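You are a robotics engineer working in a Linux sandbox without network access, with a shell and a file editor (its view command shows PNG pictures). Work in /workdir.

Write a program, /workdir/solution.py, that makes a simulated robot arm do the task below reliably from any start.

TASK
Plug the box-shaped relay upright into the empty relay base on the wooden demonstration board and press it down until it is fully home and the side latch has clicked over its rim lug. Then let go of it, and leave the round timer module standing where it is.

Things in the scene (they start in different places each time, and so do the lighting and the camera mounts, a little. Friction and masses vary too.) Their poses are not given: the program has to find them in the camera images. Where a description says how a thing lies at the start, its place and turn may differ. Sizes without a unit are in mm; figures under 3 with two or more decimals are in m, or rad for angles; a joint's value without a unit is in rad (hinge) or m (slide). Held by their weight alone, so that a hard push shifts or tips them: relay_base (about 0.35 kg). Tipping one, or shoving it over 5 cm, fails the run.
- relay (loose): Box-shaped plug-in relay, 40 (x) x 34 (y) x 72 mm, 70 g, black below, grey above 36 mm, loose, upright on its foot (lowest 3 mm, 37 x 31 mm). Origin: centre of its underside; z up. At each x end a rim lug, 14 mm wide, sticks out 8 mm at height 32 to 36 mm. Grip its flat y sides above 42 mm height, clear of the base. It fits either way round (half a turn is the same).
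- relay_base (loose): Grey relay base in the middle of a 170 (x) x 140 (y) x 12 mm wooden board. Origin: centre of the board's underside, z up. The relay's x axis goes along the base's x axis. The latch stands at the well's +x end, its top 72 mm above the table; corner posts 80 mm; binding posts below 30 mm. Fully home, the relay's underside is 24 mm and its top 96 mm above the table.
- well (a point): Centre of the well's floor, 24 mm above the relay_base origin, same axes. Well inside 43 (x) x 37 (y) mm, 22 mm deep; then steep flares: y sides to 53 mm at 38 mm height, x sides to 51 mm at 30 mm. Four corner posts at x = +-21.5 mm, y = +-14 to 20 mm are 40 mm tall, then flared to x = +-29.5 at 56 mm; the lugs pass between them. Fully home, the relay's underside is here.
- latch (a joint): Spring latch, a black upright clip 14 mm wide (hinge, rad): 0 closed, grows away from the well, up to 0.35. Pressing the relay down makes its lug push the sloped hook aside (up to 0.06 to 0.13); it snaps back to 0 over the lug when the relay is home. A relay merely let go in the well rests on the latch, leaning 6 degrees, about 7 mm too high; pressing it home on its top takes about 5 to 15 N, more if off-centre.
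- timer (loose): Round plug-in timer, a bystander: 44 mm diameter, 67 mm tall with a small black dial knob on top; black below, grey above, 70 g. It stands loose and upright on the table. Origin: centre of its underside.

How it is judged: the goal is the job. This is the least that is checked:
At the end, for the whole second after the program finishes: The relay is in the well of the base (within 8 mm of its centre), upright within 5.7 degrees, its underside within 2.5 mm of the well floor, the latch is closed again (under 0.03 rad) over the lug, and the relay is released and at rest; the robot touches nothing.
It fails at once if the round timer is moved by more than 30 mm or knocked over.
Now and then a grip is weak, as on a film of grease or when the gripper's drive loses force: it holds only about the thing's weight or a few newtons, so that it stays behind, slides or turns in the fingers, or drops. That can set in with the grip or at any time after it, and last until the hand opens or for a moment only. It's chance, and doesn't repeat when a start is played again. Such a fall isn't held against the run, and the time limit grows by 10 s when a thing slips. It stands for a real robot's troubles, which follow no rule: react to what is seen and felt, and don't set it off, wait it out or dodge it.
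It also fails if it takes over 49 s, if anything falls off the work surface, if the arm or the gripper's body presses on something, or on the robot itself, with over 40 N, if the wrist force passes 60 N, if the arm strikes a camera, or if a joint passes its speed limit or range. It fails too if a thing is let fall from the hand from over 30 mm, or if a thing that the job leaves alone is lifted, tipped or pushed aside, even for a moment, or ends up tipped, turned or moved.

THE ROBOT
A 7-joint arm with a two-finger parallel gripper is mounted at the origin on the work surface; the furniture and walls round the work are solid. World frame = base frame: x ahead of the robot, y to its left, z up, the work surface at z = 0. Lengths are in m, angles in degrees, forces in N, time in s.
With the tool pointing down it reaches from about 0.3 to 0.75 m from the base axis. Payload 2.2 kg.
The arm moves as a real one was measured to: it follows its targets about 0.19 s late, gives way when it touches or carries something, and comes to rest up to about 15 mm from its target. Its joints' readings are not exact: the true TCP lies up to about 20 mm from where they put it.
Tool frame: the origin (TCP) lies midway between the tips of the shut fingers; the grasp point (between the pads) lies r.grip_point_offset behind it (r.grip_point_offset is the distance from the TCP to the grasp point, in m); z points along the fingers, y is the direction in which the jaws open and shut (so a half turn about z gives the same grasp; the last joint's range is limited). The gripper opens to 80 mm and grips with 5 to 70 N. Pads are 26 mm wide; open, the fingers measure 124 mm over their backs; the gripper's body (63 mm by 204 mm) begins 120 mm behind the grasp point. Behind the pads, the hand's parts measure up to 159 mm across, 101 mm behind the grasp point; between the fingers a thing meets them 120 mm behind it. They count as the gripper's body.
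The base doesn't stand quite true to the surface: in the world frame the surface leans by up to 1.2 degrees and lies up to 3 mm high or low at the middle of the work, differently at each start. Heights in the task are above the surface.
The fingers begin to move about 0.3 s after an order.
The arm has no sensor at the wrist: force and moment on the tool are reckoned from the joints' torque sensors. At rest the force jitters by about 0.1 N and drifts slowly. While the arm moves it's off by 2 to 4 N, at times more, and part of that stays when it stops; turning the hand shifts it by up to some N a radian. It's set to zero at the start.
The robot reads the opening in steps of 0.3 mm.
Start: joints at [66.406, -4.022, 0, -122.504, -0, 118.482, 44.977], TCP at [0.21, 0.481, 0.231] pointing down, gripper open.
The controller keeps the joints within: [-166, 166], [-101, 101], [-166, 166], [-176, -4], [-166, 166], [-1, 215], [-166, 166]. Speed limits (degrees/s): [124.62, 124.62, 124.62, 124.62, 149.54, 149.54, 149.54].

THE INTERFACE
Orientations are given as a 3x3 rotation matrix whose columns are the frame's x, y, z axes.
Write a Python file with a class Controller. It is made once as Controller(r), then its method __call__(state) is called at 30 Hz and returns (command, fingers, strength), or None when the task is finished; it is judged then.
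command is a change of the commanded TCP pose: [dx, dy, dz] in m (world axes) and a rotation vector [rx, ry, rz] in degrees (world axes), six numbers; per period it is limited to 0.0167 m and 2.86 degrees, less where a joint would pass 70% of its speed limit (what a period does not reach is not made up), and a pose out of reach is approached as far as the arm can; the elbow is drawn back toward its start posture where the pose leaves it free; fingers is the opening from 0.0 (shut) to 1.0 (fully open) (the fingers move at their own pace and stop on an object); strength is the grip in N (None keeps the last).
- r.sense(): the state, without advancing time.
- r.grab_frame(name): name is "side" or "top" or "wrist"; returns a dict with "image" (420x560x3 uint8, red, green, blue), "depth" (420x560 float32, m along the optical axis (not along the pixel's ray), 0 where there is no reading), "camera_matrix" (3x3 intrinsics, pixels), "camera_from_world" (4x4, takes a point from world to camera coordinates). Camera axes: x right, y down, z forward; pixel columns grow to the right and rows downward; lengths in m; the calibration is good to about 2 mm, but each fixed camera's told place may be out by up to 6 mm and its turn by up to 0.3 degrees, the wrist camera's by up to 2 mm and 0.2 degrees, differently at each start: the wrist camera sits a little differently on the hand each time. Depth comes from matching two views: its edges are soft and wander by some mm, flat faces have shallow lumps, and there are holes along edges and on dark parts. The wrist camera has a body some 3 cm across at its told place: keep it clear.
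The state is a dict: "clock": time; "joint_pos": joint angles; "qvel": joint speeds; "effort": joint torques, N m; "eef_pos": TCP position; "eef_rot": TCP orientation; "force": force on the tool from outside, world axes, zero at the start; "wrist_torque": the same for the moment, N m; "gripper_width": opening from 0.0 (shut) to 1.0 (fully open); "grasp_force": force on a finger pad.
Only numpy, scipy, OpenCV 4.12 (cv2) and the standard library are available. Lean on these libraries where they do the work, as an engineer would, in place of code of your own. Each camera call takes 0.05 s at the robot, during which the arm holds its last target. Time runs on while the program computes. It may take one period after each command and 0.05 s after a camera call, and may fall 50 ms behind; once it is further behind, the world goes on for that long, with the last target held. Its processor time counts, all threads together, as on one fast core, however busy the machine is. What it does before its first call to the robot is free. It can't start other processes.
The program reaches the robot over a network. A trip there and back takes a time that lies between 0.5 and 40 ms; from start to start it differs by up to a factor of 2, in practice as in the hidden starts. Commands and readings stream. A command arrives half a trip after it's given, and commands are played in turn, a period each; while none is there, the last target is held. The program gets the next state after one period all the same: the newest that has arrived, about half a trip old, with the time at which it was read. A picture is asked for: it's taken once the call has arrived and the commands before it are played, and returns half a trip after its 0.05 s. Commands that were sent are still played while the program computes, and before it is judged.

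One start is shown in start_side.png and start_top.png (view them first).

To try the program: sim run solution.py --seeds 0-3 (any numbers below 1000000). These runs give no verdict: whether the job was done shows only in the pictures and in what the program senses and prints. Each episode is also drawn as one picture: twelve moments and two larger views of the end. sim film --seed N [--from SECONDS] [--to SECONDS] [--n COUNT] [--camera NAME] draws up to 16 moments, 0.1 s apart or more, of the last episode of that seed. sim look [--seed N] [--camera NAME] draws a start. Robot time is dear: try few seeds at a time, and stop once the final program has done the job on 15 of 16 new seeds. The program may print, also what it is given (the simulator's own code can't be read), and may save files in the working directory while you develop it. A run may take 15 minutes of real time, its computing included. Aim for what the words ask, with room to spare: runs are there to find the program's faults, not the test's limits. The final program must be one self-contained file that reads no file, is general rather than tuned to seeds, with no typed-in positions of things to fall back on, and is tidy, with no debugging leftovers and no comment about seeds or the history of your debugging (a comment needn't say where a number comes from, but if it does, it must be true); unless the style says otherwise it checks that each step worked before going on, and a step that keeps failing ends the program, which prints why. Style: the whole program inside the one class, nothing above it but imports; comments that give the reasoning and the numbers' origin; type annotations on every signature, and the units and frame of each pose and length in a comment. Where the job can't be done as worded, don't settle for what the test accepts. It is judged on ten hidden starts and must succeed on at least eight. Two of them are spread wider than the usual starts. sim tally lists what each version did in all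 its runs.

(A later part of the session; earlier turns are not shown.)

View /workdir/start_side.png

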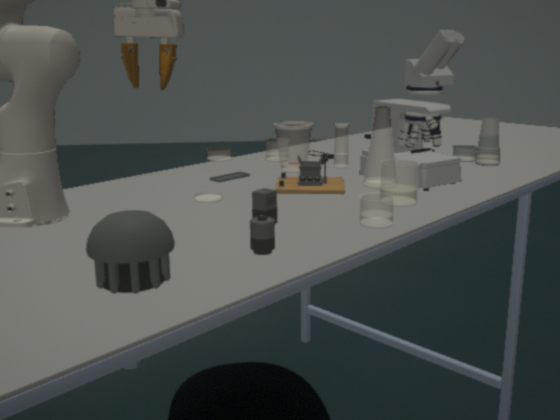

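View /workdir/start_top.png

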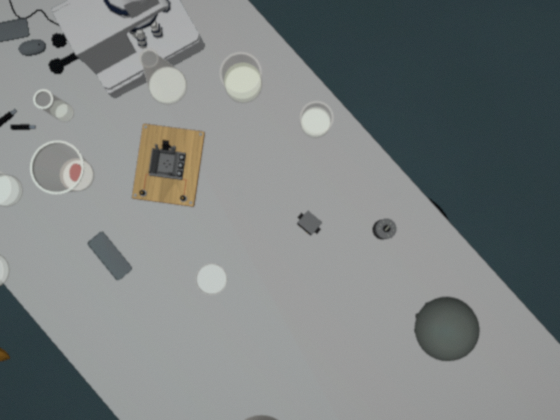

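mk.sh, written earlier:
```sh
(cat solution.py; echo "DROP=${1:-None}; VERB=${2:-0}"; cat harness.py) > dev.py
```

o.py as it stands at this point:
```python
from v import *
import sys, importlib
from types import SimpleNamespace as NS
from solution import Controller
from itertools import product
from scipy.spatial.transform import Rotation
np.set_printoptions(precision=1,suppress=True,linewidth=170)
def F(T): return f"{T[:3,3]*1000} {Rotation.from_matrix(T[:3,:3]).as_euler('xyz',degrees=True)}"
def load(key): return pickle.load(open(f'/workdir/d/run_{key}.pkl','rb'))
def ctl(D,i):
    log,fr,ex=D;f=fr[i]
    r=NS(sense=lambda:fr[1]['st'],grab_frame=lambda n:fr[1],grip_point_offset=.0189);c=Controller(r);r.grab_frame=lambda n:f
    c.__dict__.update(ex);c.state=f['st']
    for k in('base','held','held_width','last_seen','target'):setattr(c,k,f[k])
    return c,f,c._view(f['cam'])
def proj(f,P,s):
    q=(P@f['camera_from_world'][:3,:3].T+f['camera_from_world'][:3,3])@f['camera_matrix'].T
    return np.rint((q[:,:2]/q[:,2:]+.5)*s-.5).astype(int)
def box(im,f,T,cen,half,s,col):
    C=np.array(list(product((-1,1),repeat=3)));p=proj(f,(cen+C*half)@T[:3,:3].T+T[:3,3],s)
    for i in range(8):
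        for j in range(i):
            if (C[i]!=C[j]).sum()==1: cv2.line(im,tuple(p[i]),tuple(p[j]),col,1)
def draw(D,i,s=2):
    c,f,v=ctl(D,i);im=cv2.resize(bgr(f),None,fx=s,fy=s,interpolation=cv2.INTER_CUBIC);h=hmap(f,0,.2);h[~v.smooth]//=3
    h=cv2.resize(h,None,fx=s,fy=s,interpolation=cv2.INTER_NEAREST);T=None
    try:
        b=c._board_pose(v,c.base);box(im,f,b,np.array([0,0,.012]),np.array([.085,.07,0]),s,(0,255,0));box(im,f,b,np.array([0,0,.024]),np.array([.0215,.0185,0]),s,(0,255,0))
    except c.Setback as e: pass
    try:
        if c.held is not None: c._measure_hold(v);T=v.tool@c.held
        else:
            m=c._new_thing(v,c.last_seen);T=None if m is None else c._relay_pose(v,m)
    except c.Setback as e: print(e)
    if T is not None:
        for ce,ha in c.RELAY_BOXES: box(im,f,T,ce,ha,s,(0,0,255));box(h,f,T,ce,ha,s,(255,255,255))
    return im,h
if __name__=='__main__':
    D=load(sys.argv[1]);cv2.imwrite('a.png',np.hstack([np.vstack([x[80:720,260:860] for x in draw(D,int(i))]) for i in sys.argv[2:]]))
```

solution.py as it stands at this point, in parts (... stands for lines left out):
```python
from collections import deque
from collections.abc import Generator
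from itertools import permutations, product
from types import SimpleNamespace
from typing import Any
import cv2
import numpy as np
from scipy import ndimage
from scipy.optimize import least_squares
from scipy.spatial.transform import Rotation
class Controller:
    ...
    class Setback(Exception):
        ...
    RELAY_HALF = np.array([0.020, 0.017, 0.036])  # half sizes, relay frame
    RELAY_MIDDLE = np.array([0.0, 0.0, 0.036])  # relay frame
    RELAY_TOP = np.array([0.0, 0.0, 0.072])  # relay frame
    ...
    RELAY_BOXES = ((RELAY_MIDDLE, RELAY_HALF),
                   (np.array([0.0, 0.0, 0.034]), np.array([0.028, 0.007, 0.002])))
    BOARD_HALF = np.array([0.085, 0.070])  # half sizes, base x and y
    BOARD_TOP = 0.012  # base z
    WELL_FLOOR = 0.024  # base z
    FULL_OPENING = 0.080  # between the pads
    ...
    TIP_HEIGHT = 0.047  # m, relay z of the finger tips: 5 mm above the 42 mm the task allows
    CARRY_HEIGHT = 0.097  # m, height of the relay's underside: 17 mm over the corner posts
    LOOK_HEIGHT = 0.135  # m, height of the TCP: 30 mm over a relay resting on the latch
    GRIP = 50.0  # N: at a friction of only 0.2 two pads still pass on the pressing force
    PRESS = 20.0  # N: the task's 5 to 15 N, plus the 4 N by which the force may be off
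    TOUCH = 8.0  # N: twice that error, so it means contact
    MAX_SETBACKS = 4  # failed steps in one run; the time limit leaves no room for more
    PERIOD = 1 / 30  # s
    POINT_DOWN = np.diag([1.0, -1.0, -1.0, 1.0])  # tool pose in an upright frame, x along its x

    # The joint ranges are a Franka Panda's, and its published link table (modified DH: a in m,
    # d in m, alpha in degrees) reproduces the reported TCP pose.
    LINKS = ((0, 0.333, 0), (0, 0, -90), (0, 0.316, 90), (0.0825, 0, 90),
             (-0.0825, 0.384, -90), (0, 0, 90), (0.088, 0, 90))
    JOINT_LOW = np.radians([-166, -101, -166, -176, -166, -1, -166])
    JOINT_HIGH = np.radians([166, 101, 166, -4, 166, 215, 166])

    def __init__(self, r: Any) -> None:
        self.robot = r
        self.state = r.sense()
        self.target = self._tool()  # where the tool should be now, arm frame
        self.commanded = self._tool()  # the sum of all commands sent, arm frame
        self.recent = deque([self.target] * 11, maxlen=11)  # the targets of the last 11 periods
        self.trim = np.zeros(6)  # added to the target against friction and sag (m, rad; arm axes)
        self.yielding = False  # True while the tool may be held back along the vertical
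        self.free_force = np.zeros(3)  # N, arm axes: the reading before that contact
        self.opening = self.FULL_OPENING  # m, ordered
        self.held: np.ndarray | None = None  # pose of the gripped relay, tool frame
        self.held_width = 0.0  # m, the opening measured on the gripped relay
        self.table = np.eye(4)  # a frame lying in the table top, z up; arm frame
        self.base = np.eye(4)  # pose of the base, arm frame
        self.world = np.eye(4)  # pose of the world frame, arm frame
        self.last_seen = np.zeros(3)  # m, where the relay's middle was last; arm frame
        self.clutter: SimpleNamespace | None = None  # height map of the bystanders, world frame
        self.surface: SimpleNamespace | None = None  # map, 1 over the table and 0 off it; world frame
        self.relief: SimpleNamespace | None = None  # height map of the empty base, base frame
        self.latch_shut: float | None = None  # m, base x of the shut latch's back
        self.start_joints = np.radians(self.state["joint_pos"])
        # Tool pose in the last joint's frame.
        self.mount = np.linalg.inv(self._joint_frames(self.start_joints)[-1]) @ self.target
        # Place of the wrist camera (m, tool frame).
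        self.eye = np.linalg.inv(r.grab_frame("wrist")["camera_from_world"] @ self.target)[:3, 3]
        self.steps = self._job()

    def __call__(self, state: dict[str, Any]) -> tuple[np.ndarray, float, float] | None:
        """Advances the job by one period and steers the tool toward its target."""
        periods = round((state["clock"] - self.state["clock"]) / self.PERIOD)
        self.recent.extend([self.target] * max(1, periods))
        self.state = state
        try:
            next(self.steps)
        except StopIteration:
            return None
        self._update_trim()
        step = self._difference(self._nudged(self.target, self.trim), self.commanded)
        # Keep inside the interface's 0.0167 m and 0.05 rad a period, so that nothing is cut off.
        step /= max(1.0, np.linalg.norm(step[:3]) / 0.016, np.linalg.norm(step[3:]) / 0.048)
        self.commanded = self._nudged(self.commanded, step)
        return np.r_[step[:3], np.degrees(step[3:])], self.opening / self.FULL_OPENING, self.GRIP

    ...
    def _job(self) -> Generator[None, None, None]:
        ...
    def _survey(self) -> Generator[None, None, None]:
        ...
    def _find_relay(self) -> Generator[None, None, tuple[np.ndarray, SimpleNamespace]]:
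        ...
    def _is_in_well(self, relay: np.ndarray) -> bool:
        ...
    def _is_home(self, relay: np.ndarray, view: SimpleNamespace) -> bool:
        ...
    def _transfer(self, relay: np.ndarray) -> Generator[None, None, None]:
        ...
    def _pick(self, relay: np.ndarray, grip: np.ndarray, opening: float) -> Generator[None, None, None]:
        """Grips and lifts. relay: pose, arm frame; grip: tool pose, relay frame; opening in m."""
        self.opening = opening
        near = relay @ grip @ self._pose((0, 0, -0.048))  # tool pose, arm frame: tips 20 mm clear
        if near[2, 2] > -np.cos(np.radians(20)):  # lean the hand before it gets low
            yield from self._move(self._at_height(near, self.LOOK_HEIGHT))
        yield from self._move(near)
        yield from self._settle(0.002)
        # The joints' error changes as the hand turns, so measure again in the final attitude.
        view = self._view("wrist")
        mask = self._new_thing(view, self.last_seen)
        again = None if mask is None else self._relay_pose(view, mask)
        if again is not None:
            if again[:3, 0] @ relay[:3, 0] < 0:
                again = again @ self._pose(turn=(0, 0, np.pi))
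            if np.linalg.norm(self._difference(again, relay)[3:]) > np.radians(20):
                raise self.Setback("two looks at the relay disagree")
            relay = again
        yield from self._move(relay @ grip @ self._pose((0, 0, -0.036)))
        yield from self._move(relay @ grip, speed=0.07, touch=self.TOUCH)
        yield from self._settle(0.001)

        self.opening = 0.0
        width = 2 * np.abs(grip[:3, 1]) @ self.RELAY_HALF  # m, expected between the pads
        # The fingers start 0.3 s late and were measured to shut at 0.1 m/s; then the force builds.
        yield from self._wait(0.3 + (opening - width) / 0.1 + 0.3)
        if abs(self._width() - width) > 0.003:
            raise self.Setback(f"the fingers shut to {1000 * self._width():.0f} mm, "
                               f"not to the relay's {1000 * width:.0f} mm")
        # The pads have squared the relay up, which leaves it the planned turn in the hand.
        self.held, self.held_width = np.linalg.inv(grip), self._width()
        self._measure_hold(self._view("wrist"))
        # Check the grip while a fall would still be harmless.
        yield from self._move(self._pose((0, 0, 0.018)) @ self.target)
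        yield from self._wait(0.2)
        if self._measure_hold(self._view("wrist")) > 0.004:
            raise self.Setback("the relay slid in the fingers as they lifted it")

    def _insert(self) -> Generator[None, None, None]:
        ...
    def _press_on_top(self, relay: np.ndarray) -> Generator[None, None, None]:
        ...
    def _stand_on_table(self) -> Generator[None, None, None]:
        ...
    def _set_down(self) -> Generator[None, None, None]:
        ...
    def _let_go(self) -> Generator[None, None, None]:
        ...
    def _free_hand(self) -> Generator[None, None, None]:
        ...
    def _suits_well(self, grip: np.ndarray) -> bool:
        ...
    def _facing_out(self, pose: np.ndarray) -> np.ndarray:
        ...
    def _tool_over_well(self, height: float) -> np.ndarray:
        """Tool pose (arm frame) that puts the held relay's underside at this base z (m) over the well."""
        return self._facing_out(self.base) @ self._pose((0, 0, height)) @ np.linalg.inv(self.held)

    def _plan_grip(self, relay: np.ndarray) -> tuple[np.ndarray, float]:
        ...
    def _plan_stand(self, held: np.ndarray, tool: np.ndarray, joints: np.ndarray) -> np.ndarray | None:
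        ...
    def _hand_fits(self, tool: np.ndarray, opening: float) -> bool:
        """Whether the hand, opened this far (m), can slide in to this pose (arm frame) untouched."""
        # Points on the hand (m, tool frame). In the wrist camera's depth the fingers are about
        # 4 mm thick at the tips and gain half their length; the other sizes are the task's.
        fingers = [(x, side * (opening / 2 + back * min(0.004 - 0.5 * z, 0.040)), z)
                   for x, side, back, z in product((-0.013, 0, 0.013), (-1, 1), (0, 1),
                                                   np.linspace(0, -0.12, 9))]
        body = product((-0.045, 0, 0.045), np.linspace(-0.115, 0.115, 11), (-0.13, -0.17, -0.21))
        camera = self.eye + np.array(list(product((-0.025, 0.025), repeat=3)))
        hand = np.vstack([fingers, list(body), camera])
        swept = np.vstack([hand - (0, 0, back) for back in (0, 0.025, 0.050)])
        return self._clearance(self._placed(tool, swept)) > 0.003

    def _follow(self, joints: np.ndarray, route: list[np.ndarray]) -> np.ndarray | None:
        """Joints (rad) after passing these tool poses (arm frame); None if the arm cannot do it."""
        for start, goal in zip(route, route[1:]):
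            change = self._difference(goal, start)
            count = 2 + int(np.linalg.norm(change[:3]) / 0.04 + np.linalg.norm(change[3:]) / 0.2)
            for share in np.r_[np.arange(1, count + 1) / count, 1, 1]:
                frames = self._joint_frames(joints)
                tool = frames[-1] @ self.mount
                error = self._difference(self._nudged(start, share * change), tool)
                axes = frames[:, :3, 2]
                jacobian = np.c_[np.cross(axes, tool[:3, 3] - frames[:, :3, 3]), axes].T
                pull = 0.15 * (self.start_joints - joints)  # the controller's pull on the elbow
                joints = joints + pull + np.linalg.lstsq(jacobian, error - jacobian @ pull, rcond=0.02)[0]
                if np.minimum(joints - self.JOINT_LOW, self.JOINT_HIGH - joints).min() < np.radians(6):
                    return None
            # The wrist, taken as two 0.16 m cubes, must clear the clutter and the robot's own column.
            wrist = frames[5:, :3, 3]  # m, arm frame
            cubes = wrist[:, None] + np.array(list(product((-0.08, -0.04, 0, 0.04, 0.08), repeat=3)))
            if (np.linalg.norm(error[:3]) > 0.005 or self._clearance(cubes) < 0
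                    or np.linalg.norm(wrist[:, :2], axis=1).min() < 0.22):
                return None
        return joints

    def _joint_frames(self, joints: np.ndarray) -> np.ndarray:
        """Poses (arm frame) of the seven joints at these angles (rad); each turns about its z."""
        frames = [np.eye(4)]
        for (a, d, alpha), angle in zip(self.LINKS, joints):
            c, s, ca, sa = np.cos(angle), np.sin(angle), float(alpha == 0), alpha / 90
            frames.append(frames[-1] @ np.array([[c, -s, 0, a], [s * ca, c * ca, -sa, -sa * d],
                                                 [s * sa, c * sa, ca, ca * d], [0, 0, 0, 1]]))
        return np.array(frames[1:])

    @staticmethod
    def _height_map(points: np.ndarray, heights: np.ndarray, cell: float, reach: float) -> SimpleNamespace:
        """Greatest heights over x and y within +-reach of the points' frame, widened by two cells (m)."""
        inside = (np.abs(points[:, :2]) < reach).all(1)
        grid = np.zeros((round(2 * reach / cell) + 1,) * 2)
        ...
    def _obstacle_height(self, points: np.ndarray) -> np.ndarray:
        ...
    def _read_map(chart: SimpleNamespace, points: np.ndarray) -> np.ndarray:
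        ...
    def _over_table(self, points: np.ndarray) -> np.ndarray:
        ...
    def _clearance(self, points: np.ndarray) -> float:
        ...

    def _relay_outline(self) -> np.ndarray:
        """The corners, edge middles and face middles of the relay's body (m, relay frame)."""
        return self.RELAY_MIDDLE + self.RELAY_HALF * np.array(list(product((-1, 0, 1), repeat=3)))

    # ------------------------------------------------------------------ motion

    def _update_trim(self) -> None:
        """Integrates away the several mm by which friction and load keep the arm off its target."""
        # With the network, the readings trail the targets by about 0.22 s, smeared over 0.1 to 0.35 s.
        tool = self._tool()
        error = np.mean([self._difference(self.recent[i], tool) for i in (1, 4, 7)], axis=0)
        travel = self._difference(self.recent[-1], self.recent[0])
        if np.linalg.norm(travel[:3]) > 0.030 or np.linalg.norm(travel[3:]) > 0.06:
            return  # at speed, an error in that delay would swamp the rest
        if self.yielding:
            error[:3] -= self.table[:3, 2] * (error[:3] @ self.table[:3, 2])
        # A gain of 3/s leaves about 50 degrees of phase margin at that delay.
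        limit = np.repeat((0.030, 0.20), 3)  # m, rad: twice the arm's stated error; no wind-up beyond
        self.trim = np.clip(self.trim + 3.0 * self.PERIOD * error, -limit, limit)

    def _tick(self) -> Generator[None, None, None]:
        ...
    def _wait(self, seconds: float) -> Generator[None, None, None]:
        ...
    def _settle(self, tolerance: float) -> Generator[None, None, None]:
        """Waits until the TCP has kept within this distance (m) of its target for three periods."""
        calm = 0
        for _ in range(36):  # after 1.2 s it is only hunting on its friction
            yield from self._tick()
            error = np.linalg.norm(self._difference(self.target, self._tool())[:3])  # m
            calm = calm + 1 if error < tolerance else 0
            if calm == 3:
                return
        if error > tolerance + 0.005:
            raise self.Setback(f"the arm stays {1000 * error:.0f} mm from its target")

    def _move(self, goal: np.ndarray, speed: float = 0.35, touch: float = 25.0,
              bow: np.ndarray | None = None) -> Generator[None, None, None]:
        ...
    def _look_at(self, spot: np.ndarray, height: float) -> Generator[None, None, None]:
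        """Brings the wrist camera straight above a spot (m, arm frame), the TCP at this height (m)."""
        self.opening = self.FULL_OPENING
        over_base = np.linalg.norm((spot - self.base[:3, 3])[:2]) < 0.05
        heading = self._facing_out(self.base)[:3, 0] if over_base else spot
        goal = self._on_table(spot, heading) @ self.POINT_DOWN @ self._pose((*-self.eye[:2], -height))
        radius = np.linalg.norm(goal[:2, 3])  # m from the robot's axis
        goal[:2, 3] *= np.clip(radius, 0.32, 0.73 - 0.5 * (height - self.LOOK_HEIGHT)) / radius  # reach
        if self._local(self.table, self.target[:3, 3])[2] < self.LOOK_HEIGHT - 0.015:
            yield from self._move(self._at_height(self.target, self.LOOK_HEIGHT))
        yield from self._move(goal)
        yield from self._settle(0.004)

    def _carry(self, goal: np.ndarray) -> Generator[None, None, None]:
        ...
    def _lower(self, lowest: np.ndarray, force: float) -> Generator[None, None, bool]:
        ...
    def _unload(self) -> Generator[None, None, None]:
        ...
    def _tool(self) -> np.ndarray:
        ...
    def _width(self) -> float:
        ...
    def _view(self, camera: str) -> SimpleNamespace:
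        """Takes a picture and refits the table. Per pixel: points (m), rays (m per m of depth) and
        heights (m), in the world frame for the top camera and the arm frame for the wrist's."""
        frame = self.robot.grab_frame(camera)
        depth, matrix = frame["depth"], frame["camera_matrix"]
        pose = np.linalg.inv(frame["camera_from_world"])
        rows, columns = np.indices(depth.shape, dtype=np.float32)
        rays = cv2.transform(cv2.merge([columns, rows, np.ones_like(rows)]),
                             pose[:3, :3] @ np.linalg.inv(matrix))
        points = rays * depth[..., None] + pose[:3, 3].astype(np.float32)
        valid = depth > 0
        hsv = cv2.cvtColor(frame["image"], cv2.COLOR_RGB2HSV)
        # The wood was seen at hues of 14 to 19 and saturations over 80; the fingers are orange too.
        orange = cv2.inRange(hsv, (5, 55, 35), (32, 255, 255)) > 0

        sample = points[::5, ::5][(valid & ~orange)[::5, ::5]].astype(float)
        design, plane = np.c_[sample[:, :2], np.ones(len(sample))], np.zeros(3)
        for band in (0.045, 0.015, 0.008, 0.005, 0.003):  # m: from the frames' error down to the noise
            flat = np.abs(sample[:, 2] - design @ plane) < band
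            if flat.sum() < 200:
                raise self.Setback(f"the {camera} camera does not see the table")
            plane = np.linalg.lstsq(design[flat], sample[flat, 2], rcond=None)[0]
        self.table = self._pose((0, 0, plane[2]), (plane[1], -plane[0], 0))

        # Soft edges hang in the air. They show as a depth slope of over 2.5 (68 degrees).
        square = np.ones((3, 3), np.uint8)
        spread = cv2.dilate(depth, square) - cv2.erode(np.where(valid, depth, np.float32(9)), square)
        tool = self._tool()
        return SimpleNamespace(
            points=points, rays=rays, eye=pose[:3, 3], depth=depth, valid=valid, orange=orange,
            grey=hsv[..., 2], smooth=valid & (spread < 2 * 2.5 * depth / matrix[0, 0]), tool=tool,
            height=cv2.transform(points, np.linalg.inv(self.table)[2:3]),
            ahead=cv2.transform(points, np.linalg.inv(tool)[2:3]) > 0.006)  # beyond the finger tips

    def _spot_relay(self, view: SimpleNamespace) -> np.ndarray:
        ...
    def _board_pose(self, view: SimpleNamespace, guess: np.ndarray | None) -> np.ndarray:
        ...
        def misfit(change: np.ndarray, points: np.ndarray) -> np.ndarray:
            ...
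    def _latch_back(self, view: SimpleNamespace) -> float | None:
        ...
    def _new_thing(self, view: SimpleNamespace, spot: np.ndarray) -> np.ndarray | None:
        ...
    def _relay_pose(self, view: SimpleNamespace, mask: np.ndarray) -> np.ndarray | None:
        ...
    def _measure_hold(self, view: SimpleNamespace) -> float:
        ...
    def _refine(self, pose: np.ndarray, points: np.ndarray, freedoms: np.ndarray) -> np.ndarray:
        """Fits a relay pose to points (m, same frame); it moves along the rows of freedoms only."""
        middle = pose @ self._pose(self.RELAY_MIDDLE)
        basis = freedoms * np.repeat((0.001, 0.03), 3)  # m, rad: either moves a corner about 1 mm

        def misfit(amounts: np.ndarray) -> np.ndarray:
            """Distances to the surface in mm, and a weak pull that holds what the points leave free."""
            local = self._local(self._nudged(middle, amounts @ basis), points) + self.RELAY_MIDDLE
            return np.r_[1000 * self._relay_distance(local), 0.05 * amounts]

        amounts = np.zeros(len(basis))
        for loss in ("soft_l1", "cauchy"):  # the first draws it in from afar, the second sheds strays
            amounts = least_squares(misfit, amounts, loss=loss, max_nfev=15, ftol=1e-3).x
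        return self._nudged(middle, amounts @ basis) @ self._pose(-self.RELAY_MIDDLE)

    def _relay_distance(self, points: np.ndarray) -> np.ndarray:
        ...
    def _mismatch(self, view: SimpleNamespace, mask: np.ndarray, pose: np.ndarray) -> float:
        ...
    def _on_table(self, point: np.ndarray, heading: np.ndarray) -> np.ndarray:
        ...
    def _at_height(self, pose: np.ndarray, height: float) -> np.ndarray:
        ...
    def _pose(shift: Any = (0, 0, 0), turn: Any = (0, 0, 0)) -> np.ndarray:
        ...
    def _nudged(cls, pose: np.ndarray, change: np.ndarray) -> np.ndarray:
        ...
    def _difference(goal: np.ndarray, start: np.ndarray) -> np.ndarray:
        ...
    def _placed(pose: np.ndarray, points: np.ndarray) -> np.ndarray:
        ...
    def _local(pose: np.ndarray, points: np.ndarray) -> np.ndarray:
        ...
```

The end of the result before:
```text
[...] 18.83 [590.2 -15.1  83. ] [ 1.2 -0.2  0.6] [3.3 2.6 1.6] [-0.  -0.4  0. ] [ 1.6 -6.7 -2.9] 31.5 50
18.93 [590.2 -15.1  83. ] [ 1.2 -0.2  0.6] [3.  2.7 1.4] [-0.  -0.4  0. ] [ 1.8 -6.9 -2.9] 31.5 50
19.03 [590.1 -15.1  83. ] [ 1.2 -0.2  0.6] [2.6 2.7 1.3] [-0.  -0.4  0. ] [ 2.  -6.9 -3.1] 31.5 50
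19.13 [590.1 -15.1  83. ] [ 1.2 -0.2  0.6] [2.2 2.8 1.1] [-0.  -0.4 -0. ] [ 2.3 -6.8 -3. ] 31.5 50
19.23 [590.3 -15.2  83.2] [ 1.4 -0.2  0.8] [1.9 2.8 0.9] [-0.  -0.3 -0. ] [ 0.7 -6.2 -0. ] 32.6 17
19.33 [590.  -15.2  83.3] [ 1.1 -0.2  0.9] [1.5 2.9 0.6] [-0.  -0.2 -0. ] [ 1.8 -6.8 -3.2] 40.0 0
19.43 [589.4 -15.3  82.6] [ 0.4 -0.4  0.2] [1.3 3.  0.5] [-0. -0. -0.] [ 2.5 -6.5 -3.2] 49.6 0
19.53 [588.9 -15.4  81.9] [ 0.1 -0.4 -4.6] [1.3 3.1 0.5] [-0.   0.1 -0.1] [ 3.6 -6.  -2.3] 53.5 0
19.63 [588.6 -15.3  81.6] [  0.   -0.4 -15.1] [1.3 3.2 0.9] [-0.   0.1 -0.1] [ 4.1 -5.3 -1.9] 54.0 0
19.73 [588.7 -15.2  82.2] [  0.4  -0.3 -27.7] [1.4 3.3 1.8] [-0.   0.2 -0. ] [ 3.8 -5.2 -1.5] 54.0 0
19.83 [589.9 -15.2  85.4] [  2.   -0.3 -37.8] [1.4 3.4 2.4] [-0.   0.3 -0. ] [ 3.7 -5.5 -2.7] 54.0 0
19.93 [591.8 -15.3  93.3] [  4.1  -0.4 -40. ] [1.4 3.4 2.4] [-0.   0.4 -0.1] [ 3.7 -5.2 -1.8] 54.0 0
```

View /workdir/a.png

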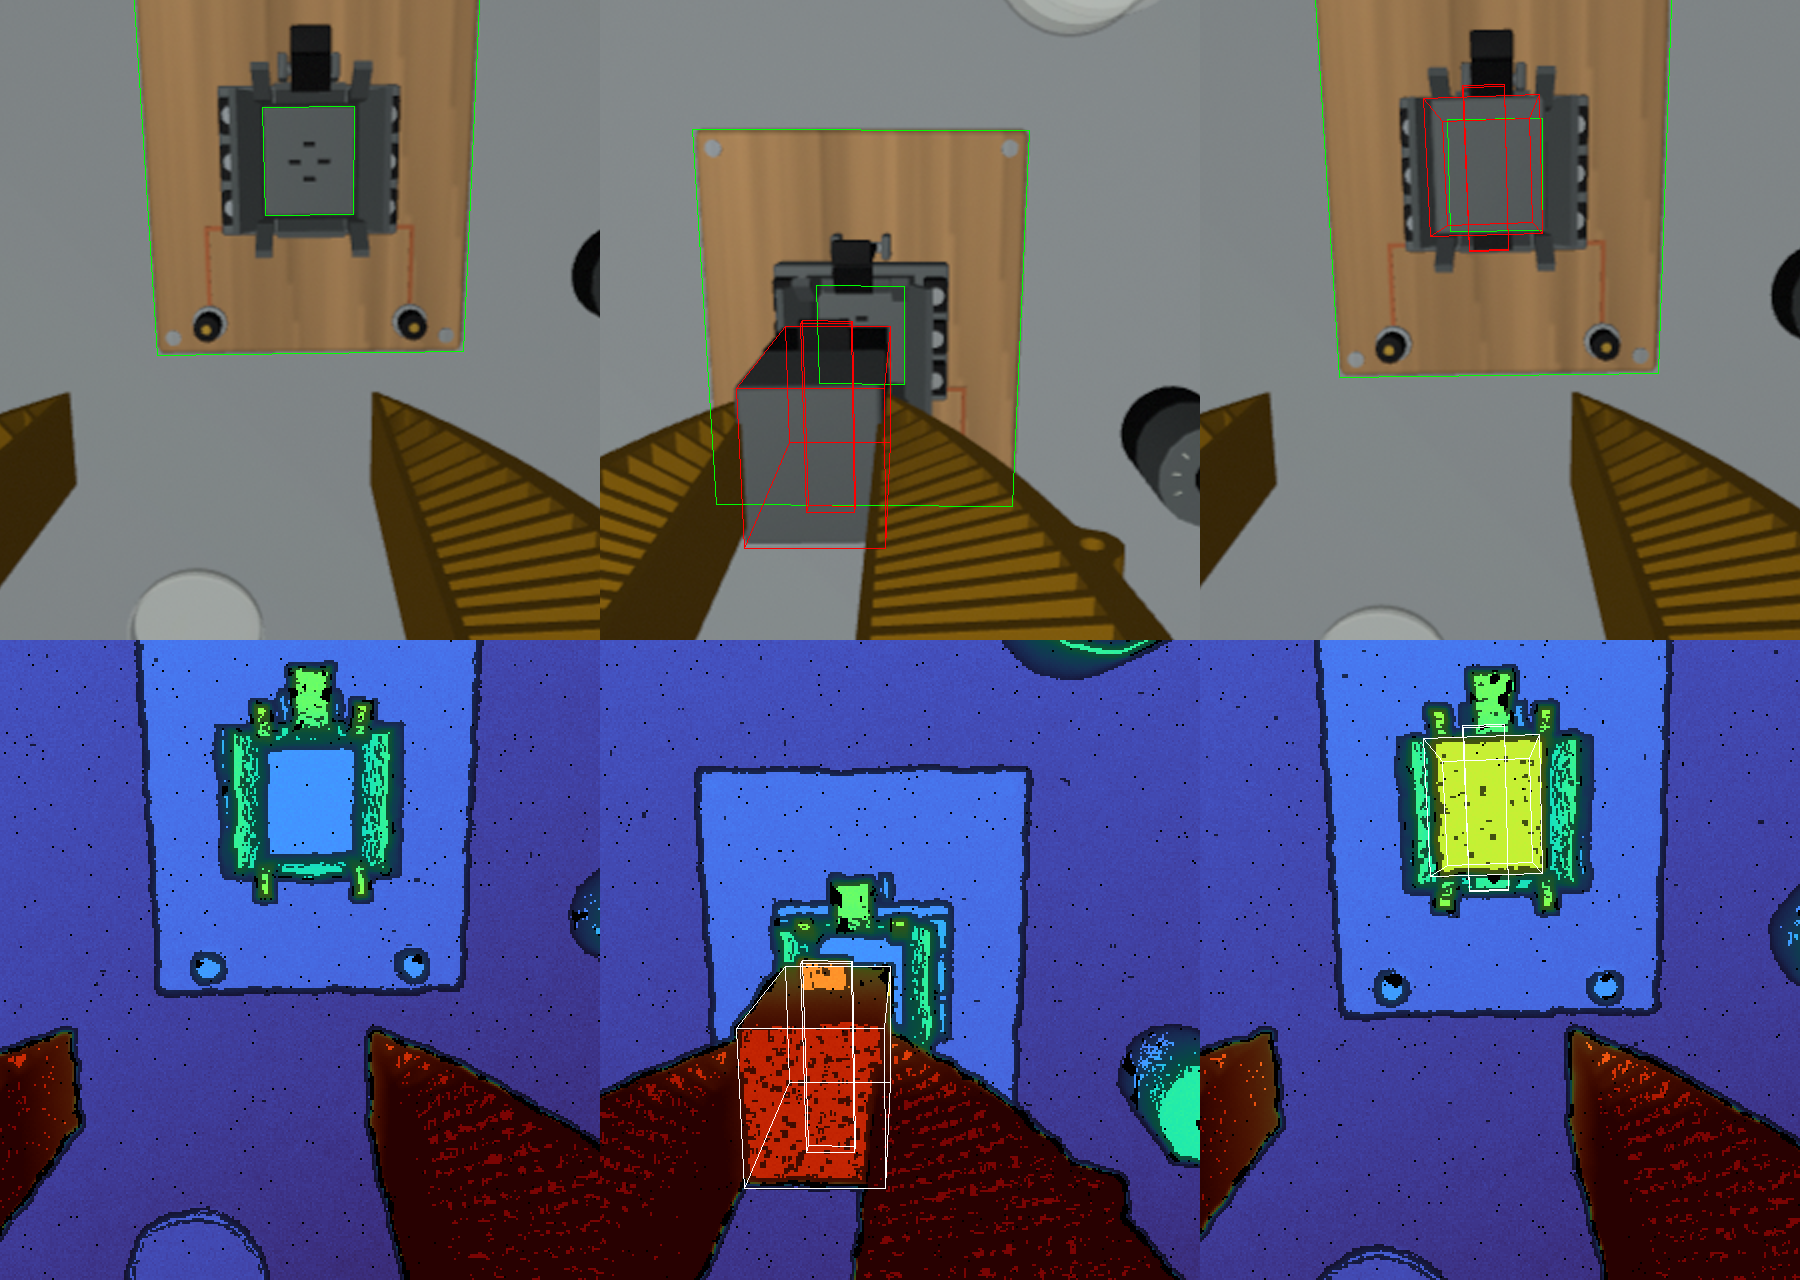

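```bash
cd /workdir; cat > idn.py <<'E'
from o import *
from scipy.optimize import least_squares
D=load(31697);c,_,_=ctl(D,1)
def series(log,run):
    t=[];q=[];u=[];qc=np.radians(log[0]['joint_pos'])
    for l in log:
        j=np.radians(l['joint_pos']);T=np.eye(4)
        if run: T=c._nudged(l['target'],l['trim'])
        else: T[:3,:3]=l['cR'];T[:3,3]=l['cp']
        qc=j.copy()
        for _ in range(3):
            fr=c._joint_frames(qc);tool=fr[-1]@c.mount;ax=fr[:,:3,2];J=np.c_[np.cross(ax,tool[:3,3]-fr[:,:3,3]),ax].T
            qc=qc+np.linalg.pinv(J)@c._difference(T,tool)
        t.append(l['clock']);q.append(j);u.append(qc)
    return np.array(t),np.array(q),np.array(u)
t,q,u=series(D[0],1)
def sim(p,j):
    tau,T,M,d,b=p;tt=np.arange(t[0],t[-1],.005);uu=np.interp(tt-tau,t,u[:,j]);x=q[0,j];v=0;o=[]
    for a in uu.tolist():
        f=a-x+b+M*v/.005
        f=f-d if f>d else f+d if f<-d else 0
        v=f/(M/.005+T);x+=v*.005;o.append(x)
    return np.interp(t,tt,o)
im=np.full((1400,1600,3),255,np.uint8);np.set_printoptions(precision=4)
for j in range(7):
    r=least_squares(lambda p:(sim(p,j)-q[:,j])*1000,[.08,.15,.005,.003,0],x_scale=[.02,.02,.002,.001,.001],loss='soft_l1',diff_step=1e-2,bounds=([0,0,0,0,-1],1))
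    print(j,r.x,np.median(abs(r.fun)))
    m=(t>6)&(t<20)
    for y,col in(((u-q)[:,j],(0,0,255)),(np.gradient(q[:,j],t+np.arange(len(t))*1e-6)*.25,(255,0,0)),(0*t,(0,0,0))):
        cv2.polylines(im,[np.c_[(t[m]-6)*114,j*200+100-np.clip(y[m]*4000,-99,99)].astype(np.int32)],False,col)
cv2.imwrite('a.png',im)
E
python3 idn.py
```

View /workdir/a.png

```text
0 [ 0.      0.17    0.0313  0.     -0.001 ] 7.768444967560607
1 [0.1058 0.2404 0.0142 0.014  0.0085] 4.149869492058117
2 [0.     0.2844 0.     0.     0.0054] 12.714534176960731
3 [0.2018 0.1641 0.     0.0117 0.0037] 4.742186714338903
4 [ 0.0094  0.473   0.      0.0093 -0.0044] 3.2795962727512618
5 [0.1461 0.1352 0.0124 0.0201 0.0012] 4.978173785675555
6 [0.0356 0.2269 0.0204 0.0169 0.0046] 2.9064399436729005
```

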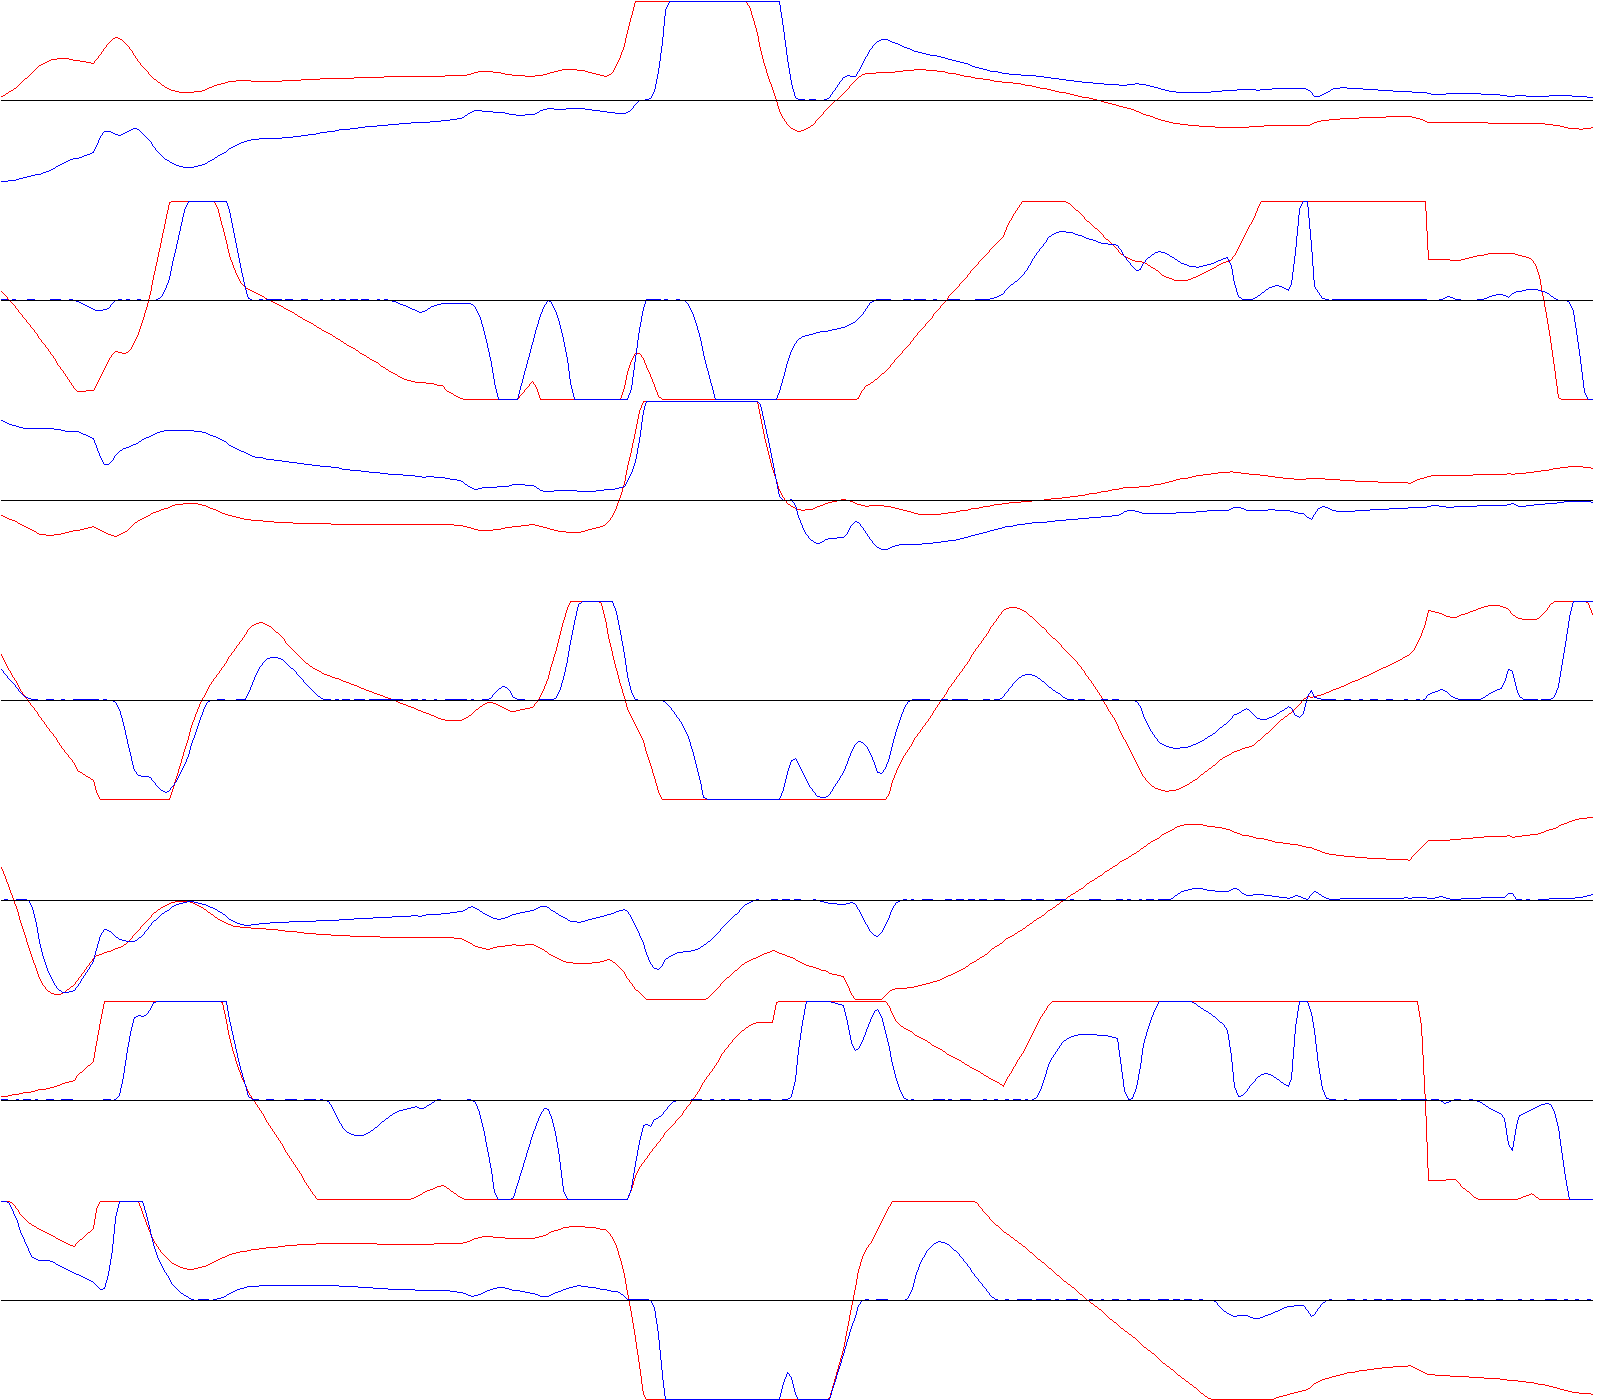

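```bash
cd /workdir; cat > tune.py <<'E'
from o import *
from collections import deque
D=load(31697);c,_,_=ctl(D,1);log=[l for l in D[0] if 4.5<l['clock']<16.6]
def JT(q):
    fr=c._joint_frames(q);tool=fr[-1]@c.mount;ax=fr[:,:3,2];return np.c_[np.cross(ax,tool[:3,3]-fr[:,:3,3]),ax].T,tool
def run(kp,ki,ff,k,taps=(1,4,7),scale=1):
    d=np.array([.01,.015,.01,.012,.012,.022,.017])*scale;b=np.array([0,.006,0,.001,-.004,.001,.004])
    q=np.radians(log[0]['joint_pos']);qc=q.copy();v=0*q;buf=deque([qc]*4,maxlen=4);rec=deque([log[0]['target']]*12,maxlen=12);I=np.zeros(6);play=0*q;E=[];prev=log[0]['target']
    for l in log:
        tg=l['target'];rec.append(tg);J,tool=JT(q)
        e=np.mean([c._difference(rec[i],tool) for i in taps],0);tr=c._difference(rec[-1],rec[0])
        if np.linalg.norm(tr[:3])<.03 and np.linalg.norm(tr[3:])<.06: I+=ki/30*e
        aim=c._nudged(tg,I)
        lim=ff*np.array([0,.015,0,.012,.012,.022,.017])
        play=np.clip(play+k*np.linalg.pinv(J)@c._difference(aim,prev),-lim,lim);prev=aim
        T=c._nudged(aim,kp*e+J@play)
        for _ in range(2):
            Jc,tc=JT(qc);pull=.008*(c.start_joints-qc);qc=qc+pull+np.linalg.pinv(Jc)@(c._difference(T,tc)-Jc@pull)
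        buf.append(qc)
        for _ in range(6):
            h=1/180;dd=d*(.75+.35*np.exp(-abs(v)/.02));f=buf[0]-q+b+.012*v/h;f=np.sign(f)*np.maximum(abs(f)-dd,0);v=f/(.012/h+.17);q=q+v*h
        E.append(np.r_[l['clock'],(tool-tg)[:3,3]*1000])
    E=np.array(E);t=E[:,0];g=(t>7.6)&(t<9.7);n=(t>13.7)
    lat=np.linalg.norm(E[:,1:3],axis=1)
    print(kp,ki,ff,k,taps,scale,'grasp lat',np.array([lat[g].mean(),lat[g].max()]),'z over %.1f'%E[g,3].min(),'ins',np.array([lat[n].mean(),lat[n].max()]))
for a in [(0,3,0,0),(.5,3,0,0),(1,3,0,0),(1,4,0,0),(.5,2,.7,3),(.5,1.5,.7,3),(.5,2,.7,8),(.8,2,.7,3),(.5,2,1,3),(.3,1.5,.7,5),(.5,2,.7,3,(1,4,7),.6),(.5,2,.7,3,(1,4,7),1.5),(.5,2,.7,3,(0,3,6)),(1,3,0,0,(1,4,7),1.5)]: run(*a)
E
python3 tune.py
```

```text
0 3 0 0 (1, 4, 7) 1 grasp lat [ 4.6 10.8] z over -3.9 ins [2.5 5.7]
0.5 3 0 0 (1, 4, 7) 1 grasp lat [1.5 4.4] z over -1.2 ins [1.7 5. ]
1 3 0 0 (1, 4, 7) 1 grasp lat [1.6 3.3] z over -3.3 ins [1.4 4.3]
1 4 0 0 (1, 4, 7) 1 grasp lat [0.9 3.8] z over -2.9 ins [1.8 4.6]
0.5 2 0.7 3 (1, 4, 7) 1 grasp lat [1.4 3. ] z over -1.2 ins [1.4 4.3]
0.5 1.5 0.7 3 (1, 4, 7) 1 grasp lat [1. 2.] z over -1.0 ins [1.1 3.6]
0.5 2 0.7 8 (1, 4, 7) 1 grasp lat [1.  2.9] z over -2.2 ins [1.5 4.9]
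0.8 2 0.7 3 (1, 4, 7) 1 grasp lat [1.9 2.8] z over -1.2 ins [1.2 4. ]
0.5 2 1 3 (1, 4, 7) 1 grasp lat [2.  3.8] z over -1.7 ins [1.7 5.1]
0.3 1.5 0.7 5 (1, 4, 7) 1 grasp lat [1.3 2.2] z over -0.3 ins [1.4 4. ]
0.5 2 0.7 3 (1, 4, 7) 0.6 grasp lat [1.3 2.2] z over -2.6 ins [1.1 2.3]
0.5 2 0.7 3 (1, 4, 7) 1.5 grasp lat [2.2 4.1] z over -0.7 ins [1.9 3.7]
0.5 2 0.7 3 (0, 3, 6) 1 grasp lat [1.1 2.4] z over -0.2 ins [1.4 3.9]
1 3 0 0 (1, 4, 7) 1.5 grasp lat [2.6 6.1] z over -2.7 ins [2.6 5.2]
```

```bash
cd /workdir; cat > ed.py <<'E'
def edit(*pairs,path='/workdir/solution.py'):
    s=open(path).read()
    for a,b in pairs:
        if isinstance(a,tuple):
            assert s.count(a[0])==1,a[0]
            i=s.index(a[0]);j=s.index(a[1],i);s=s[:i]+b+s[j:]
        else:
            assert s.count(a)==1,(s.count(a),a);s=s.replace(a,b)
    open(path,'w').write(s)
E
python3 - <<'E'
from ed import edit
edit(
('''        self.recent = deque([self.target] * 11, maxlen=11)  # the targets of the last 11 periods
        self.trim = np.zeros(6)  # added to the target against friction and sag (m, rad; arm axes)
''','''        self.recent = deque([self.target] * 11, maxlen=11)  # the targets of the last 11 periods
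        self.trim = np.zeros(6)  # the integrated tracking error (m, rad; arm axes)
        self.aim = self.target  # target plus trim in the last period; pose, arm frame
        self.lead = np.zeros(7)  # rad by which each joint is led to overcome its friction
'''),
('''    JOINT_HIGH = np.radians([166, 101, 166, -4, 166, 215, 166])
''','''    JOINT_HIGH = np.radians([166, 101, 166, -4, 166, 215, 166])
    JOINT_SPEED = np.radians([124.62] * 4 + [149.54] * 3)  # rad/s
    # Measured: a joint sticks until its command leads by about this much (rad). Joints 1 and 3
    # are left out, since the pull on the elbow keeps them creeping.
    STICTION = np.array([0, 0.015, 0, 0.012, 0.012, 0.022, 0.017])
'''),
(('        # Place of the wrist camera','        self.steps ='),'''        # Pose of the wrist camera, tool frame; taken now, while the arm is at rest.
        self.camera = np.linalg.inv(r.grab_frame("wrist")["camera_from_world"] @ self.target)
'''),
(('        self._update_trim()\n','        return np.r_[step'),'''        step = self._servo()
'''),
('camera = self.eye + np','camera = self.camera[:3, 3] + np'),
('*-self.eye[:2]','*-self.camera[:2, 3]'),
(('    def _update_trim','    def _tick'),'''    def _servo(self) -> np.ndarray:
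        """This period's command (m, rad; arm axes). Left alone, the arm stops several mm off target."""
        # Slow moves were measured to show in the readings about 0.27 s late: compare with the
        # targets of 5 to 11 periods ago. At speed, an error in that delay would swamp the rest.
        tool = self._tool()
        error = np.mean([self._difference(self.recent[i], tool) for i in (0, 3, 6)], axis=0)
        travel = self._difference(self.recent[-1], self.recent[0])
        pace = max(np.linalg.norm(travel[:3]) / 0.025, np.linalg.norm(travel[3:]) / 0.05)
        error *= np.clip(2 - pace, 0, 1)
        if self.yielding:
            error[:3] -= self.table[:3, 2] * (error[:3] @ self.table[:3, 2])
        # The gains (1.5/s integral, 0.6 proportional, 70 % of the stiction fed forward) were tuned
        # on a model of that delay and stiction; more of any of them makes the arm hunt.
        limit = np.repeat((0.030, 0.20), 3)  # m, rad: against wind-up
        self.trim = np.clip(self.trim + 1.5 * self.PERIOD * error, -limit, limit)
        aim = self._nudged(self.target, self.trim)
        jacobian = self._jacobian(self._joint_frames(np.radians(self.state["joint_pos"])))
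        inverse = np.linalg.pinv(jacobian, rcond=0.01)
        self.lead = np.clip(self.lead + 4 * inverse @ self._difference(aim, self.aim),
                            -0.7 * self.STICTION, 0.7 * self.STICTION)
        self.aim = aim
        step = self._difference(self._nudged(aim, 0.6 * error + jacobian @ self.lead), self.commanded)
        # What the interface cuts off is lost: stay under its 0.0167 m, 0.05 rad and 70 % joint speed.
        step /= max(1.0, np.linalg.norm(step[:3]) / 0.016, np.linalg.norm(step[3:]) / 0.048,
                    np.abs(inverse @ step / (0.6 * self.JOINT_SPEED * self.PERIOD)).max())
        self.commanded = self._nudged(self.commanded, step)
        return step

'''),
('''                axes = frames[:, :3, 2]
                jacobian = np.c_[np.cross(axes, tool[:3, 3] - frames[:, :3, 3]), axes].T
''','''                jacobian = self._jacobian(frames)
'''),
('''        return np.array(frames[1:])
''','''        return np.array(frames[1:])

    def _jacobian(self, frames: np.ndarray) -> np.ndarray:
        """Tool motion (m, rad; arm axes) per rad of each joint, from the joints' poses (arm frame)."""
        axes, tip = frames[:, :3, 2], self._placed(frames[-1], self.mount[:3, 3])
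        return np.c_[np.cross(axes, tip - frames[:, :3, 3]), axes].T
'''),
('''        return self._facing_out(self.base) @ self._pose((0, 0, height)) @ np.linalg.inv(self.held)
''','''        flip = np.pi * (self.held[0, 0] < 0)  # the relay fits either way round; the hand faces out
        return self._facing_out(self.base) @ self._pose((0, 0, height), (0, 0, flip)) @ np.linalg.inv(self.held)
'''),
('''        if abs(self._width() - width) > 0.003:
''','''        # At this grip the opening was seen to read 2.5 mm under the relay's size.
        if abs(self._width() - (width - 0.002)) > 0.0035:
'''),
('''        if error > tolerance + 0.005:
''','''        if error > tolerance + 0.008:
            if np.linalg.norm(self.state["force"]) < 15:  # nothing holds it: commands were cut off
                self.target = self.commanded = self.aim = self._tool()
                self.recent.extend([self.target] * len(self.recent))
                self.trim = np.zeros(6)
'''),
('''        spread = cv2.dilate(depth, square) - cv2.erode(np.where(valid, depth, np.float32(9)), square)
        tool = self._tool()
''','''        calm = cv2.medianBlur(depth, 3)
        spread = cv2.dilate(calm, square) - cv2.erode(np.where(calm > 0, calm, np.float32(9)), square)
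        # The picture is newer than the last state, so it tells better where the tool was.
        tool = pose @ np.linalg.inv(self.camera) if camera == "wrist" else self._tool()
'''),
('''        return self._nudged(middle, amounts @ basis) @ self._pose(-self.RELAY_MIDDLE)
''','''        middle = self._nudged(middle, amounts @ basis)
        # With its soft edges cut away a face is up to 6 mm too small, and fits anywhere within
        # that play: centre it. A side that carries points of its own is placed by those.
        local = self._local(middle, points)  # m, from the relay's middle along its axes
        local = local[np.abs((np.abs(local) - self.RELAY_HALF).max(1)) < 0.0015]
        if len(local) > 50:
            low, high = np.percentile(local, (1, 99), axis=0)
            loose = ((high - low > 2 * self.RELAY_HALF - 0.006)
                     & ((np.abs(local) > self.RELAY_HALF - 0.0015).mean(0) < 0.15))
            middle = middle @ self._pose(loose * (low + high) / 2)
        return middle @ self._pose(-self.RELAY_MIDDLE)
'''),
)
edit(("'eye',","'camera',"),path='harness.py')
E
sed -i "s/r=NS(sense=lambda:fr\[1\]\['st'\]/r=NS(sense=lambda:fr[1]['st']/" o.py
sh mk.sh None 1; sim run dev.py --seeds 1-3
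```

```text
seed 1: ran (23.63 s, 0.12 s of it while the program computed)
  peaks (forces smoothed over 0.04 s; joint_speed as a share of its limit): {'wrist_N': 12.39, 'joint_speed': 0.37}
  printed:
    0.07 0 board [529.7 231.3  -0.1] [ 0.4  1.  12.7]
    2.09 1 board [545.1 227.4  10.9] [ 0.2 -0.8 13.1]
    4.64 2 relay [ 403.2 -338.8   11.9] [   1.1   -0.5 -117.1] [0.04, 0.25, 0.89] hint [ 410.3 -325.1   81.2]
    4.64 grip [ 0.  0. 47.] [180.   0.   0.] 0.058 cpu 0.01
    7.03 3 relay [ 402.9 -344.1   11.8] [   0.5   -1.6 -120.1] [0.05, 0.31, 0.83] hint [ 402.8 -338.2   47.9]
    10.24 4 hold [-0.3 -2.8 46.8] [180.   -0.2   0. ] 2.9 31.5 37.3
    10.86 5 hold [-0.3 -2.4 48.9] [180.   -0.3   0. ] 2.2 30.7 50.0
    15.48 6 board [546.  223.7   9.4] [-0.4 -0.8 13. ]
    15.48 6 hold [-0.9 -2.4 49. ] [180.   -0.4   0. ] 0.6 30.7 50.0
    18.67 lower False left [-1.2 -0.3 -0.4] F [ 1.4 -0.3  0.6]
    19.50 lower True left [-0.2 -0.1  2.7] F [-5.8 -4.7 26.8]
    22.17 7 relay [547.4 224.6  35. ] [-0.5 -1.  12.6] [0.03, 0.14, 0.63] hint [547.2 224.8  70.9]
    22.17 7 board [546.4 226.3  11.1] [-0.1 -0.8 13. ]
    22.17 SEAT [ 0.9 -1.8 23.9] [-0.4 -0.2 -0.4] top [ 0.7 -1.3 95.9] latch [41.9 43.2]
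    Done: the relay is home and the latch is shut.
    22.17 END key 38317
seed 2: ran (21.48 s, 0.11 s of it while the program computed)
  peaks (forces smoothed over 0.04 s; joint_speed as a share of its limit): {'wrist_N': 12.55, 'joint_speed': 0.31}
  printed:
    0.07 0 board [615.2  85.5   2.3] [ -1.    0.1 168.3]
    2.73 1 board [621.6  81.5  12.6] [ -0.9   1.8 168.5]
    4.53 2 relay [ 585.7 -242.6    8.1] [  1.2  -1.5 -50.4] [0.03, 0.23, 0.87] hint [ 589.3 -234.6   75.6]
    4.53 grip [ 0.  0. 47.] [180.   0.   0.] 0.058 cpu 0.01
    6.52 3 relay [ 585.8 -243.2    7.3] [ -0.5   1.4 127.8] [0.03, 0.28, 0.8] hint [ 584.5 -242.4   44.1]
    9.79 4 hold [ 0.5 -0.8 46.4] [180.   -0.1   0. ] 1.1 31.8 49.5
    10.43 5 hold [ 1.2 -0.6 46.4] [180.    0.1   0. ] 0.7 31.8 49.5
    13.36 6 board [621.3  78.1  11.3] [  0.5  -2.  -11.6]
    13.36 6 hold [ 1.  -0.6 46.4] [180.    0.1   0. ] 0.2 31.8 49.5
    16.55 lower False left [-0.7 -0.  -0.8] F [ 1.4 -0.2  1.5]
    17.38 lower True left [-0.9  0.1  2.7] F [-8.7 -0.6 25.9]
    20.02 7 relay [622.6  79.6  36.9] [ -1.    2.6 167.4] [0.03, 0.13, 0.64] hint [621.2  77.9  72.8]
    20.02 7 board [622.   80.7  12.8] [  0.8  -1.9 -11.8]
    20.02 SEAT [ 1.6 -0.7 24.1] [ -0.2   0.7 179.2] top [ 0.7 -0.9 96.1] latch [42.4 43. ]
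    Done: the relay is home and the latch is shut.
    20.02 END key 27318
seed 3: ran (21.95 s, 0.11 s of it while the program computed)
  peaks (forces smoothed over 0.04 s; joint_speed as a share of its limit): {'wrist_N': 17.91, 'joint_speed': 0.45}
  printed:
    0.07 0 board [515.3 -23.4  -3.5] [ 0.1 -1.1  2.9]
    2.69 1 board [526.4 -20.7   6.8] [ 0.1 -2.7  2.6]
    4.14 2 relay [ 450.5 -276.1    4.1] [-2.2 -1.  53.7] [0.05, 0.24, 0.87] hint [ 453.  -269.2   77. ]
    4.14 grip [ 0.  0. 47.] [180.   0.   0.] 0.058 cpu 0.01
    6.47 3 relay [ 448.9 -280.     4. ] [-2.8 -0.9 51. ] [0.04, 0.27, 0.85] hint [ 449.  -275.8   40.1]
    9.70 4 hold [-0.9 -1.1 46.7] [180.   -0.7   0. ] 1.4 31.5 49.9
    10.32 5 hold [-1.1 -1.5 46.8] [180.   -0.4   0. ] 0.4 31.5 49.9
    13.80 6 board [526.  -25.4   6.6] [-0.5 -2.7  2.5]
    13.80 6 hold [-1.9 -1.1 50.2] [180.  -1.   0.] 3.5 30.7 50.0
    16.88 lower False left [-0.9  0.2 -0.7] F [-1.4 -0.3 -1. ]
    17.82 lower True left [-0.7  0.2  2.6] F [-9.7  1.4 40.8]
    20.48 7 relay [527.2 -25.1  32.1] [   0.7    2.7 -173.4] [0.03, 0.15, 0.59] hint [525.5 -25.2  67.9]
    20.48 7 board [526.7 -22.8   7.6] [-0.3 -2.7  2.4]
    20.48 SEAT [ 1.6 -2.5 24.4] [   0.3   -0.  -175.7] top [ 1.6 -2.2 96.4] latch [43.8 42.7]
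    Done: the relay is home and the latch is shut.
    20.48 END key 37171
seed 1 drawn, picture: /workdir/pics/film_18_1.png
seed 2 drawn, picture: /workdir/pics/film_18_2.png
seed 3 drawn, picture: /workdir/pics/film_18_3.png
3 run
```

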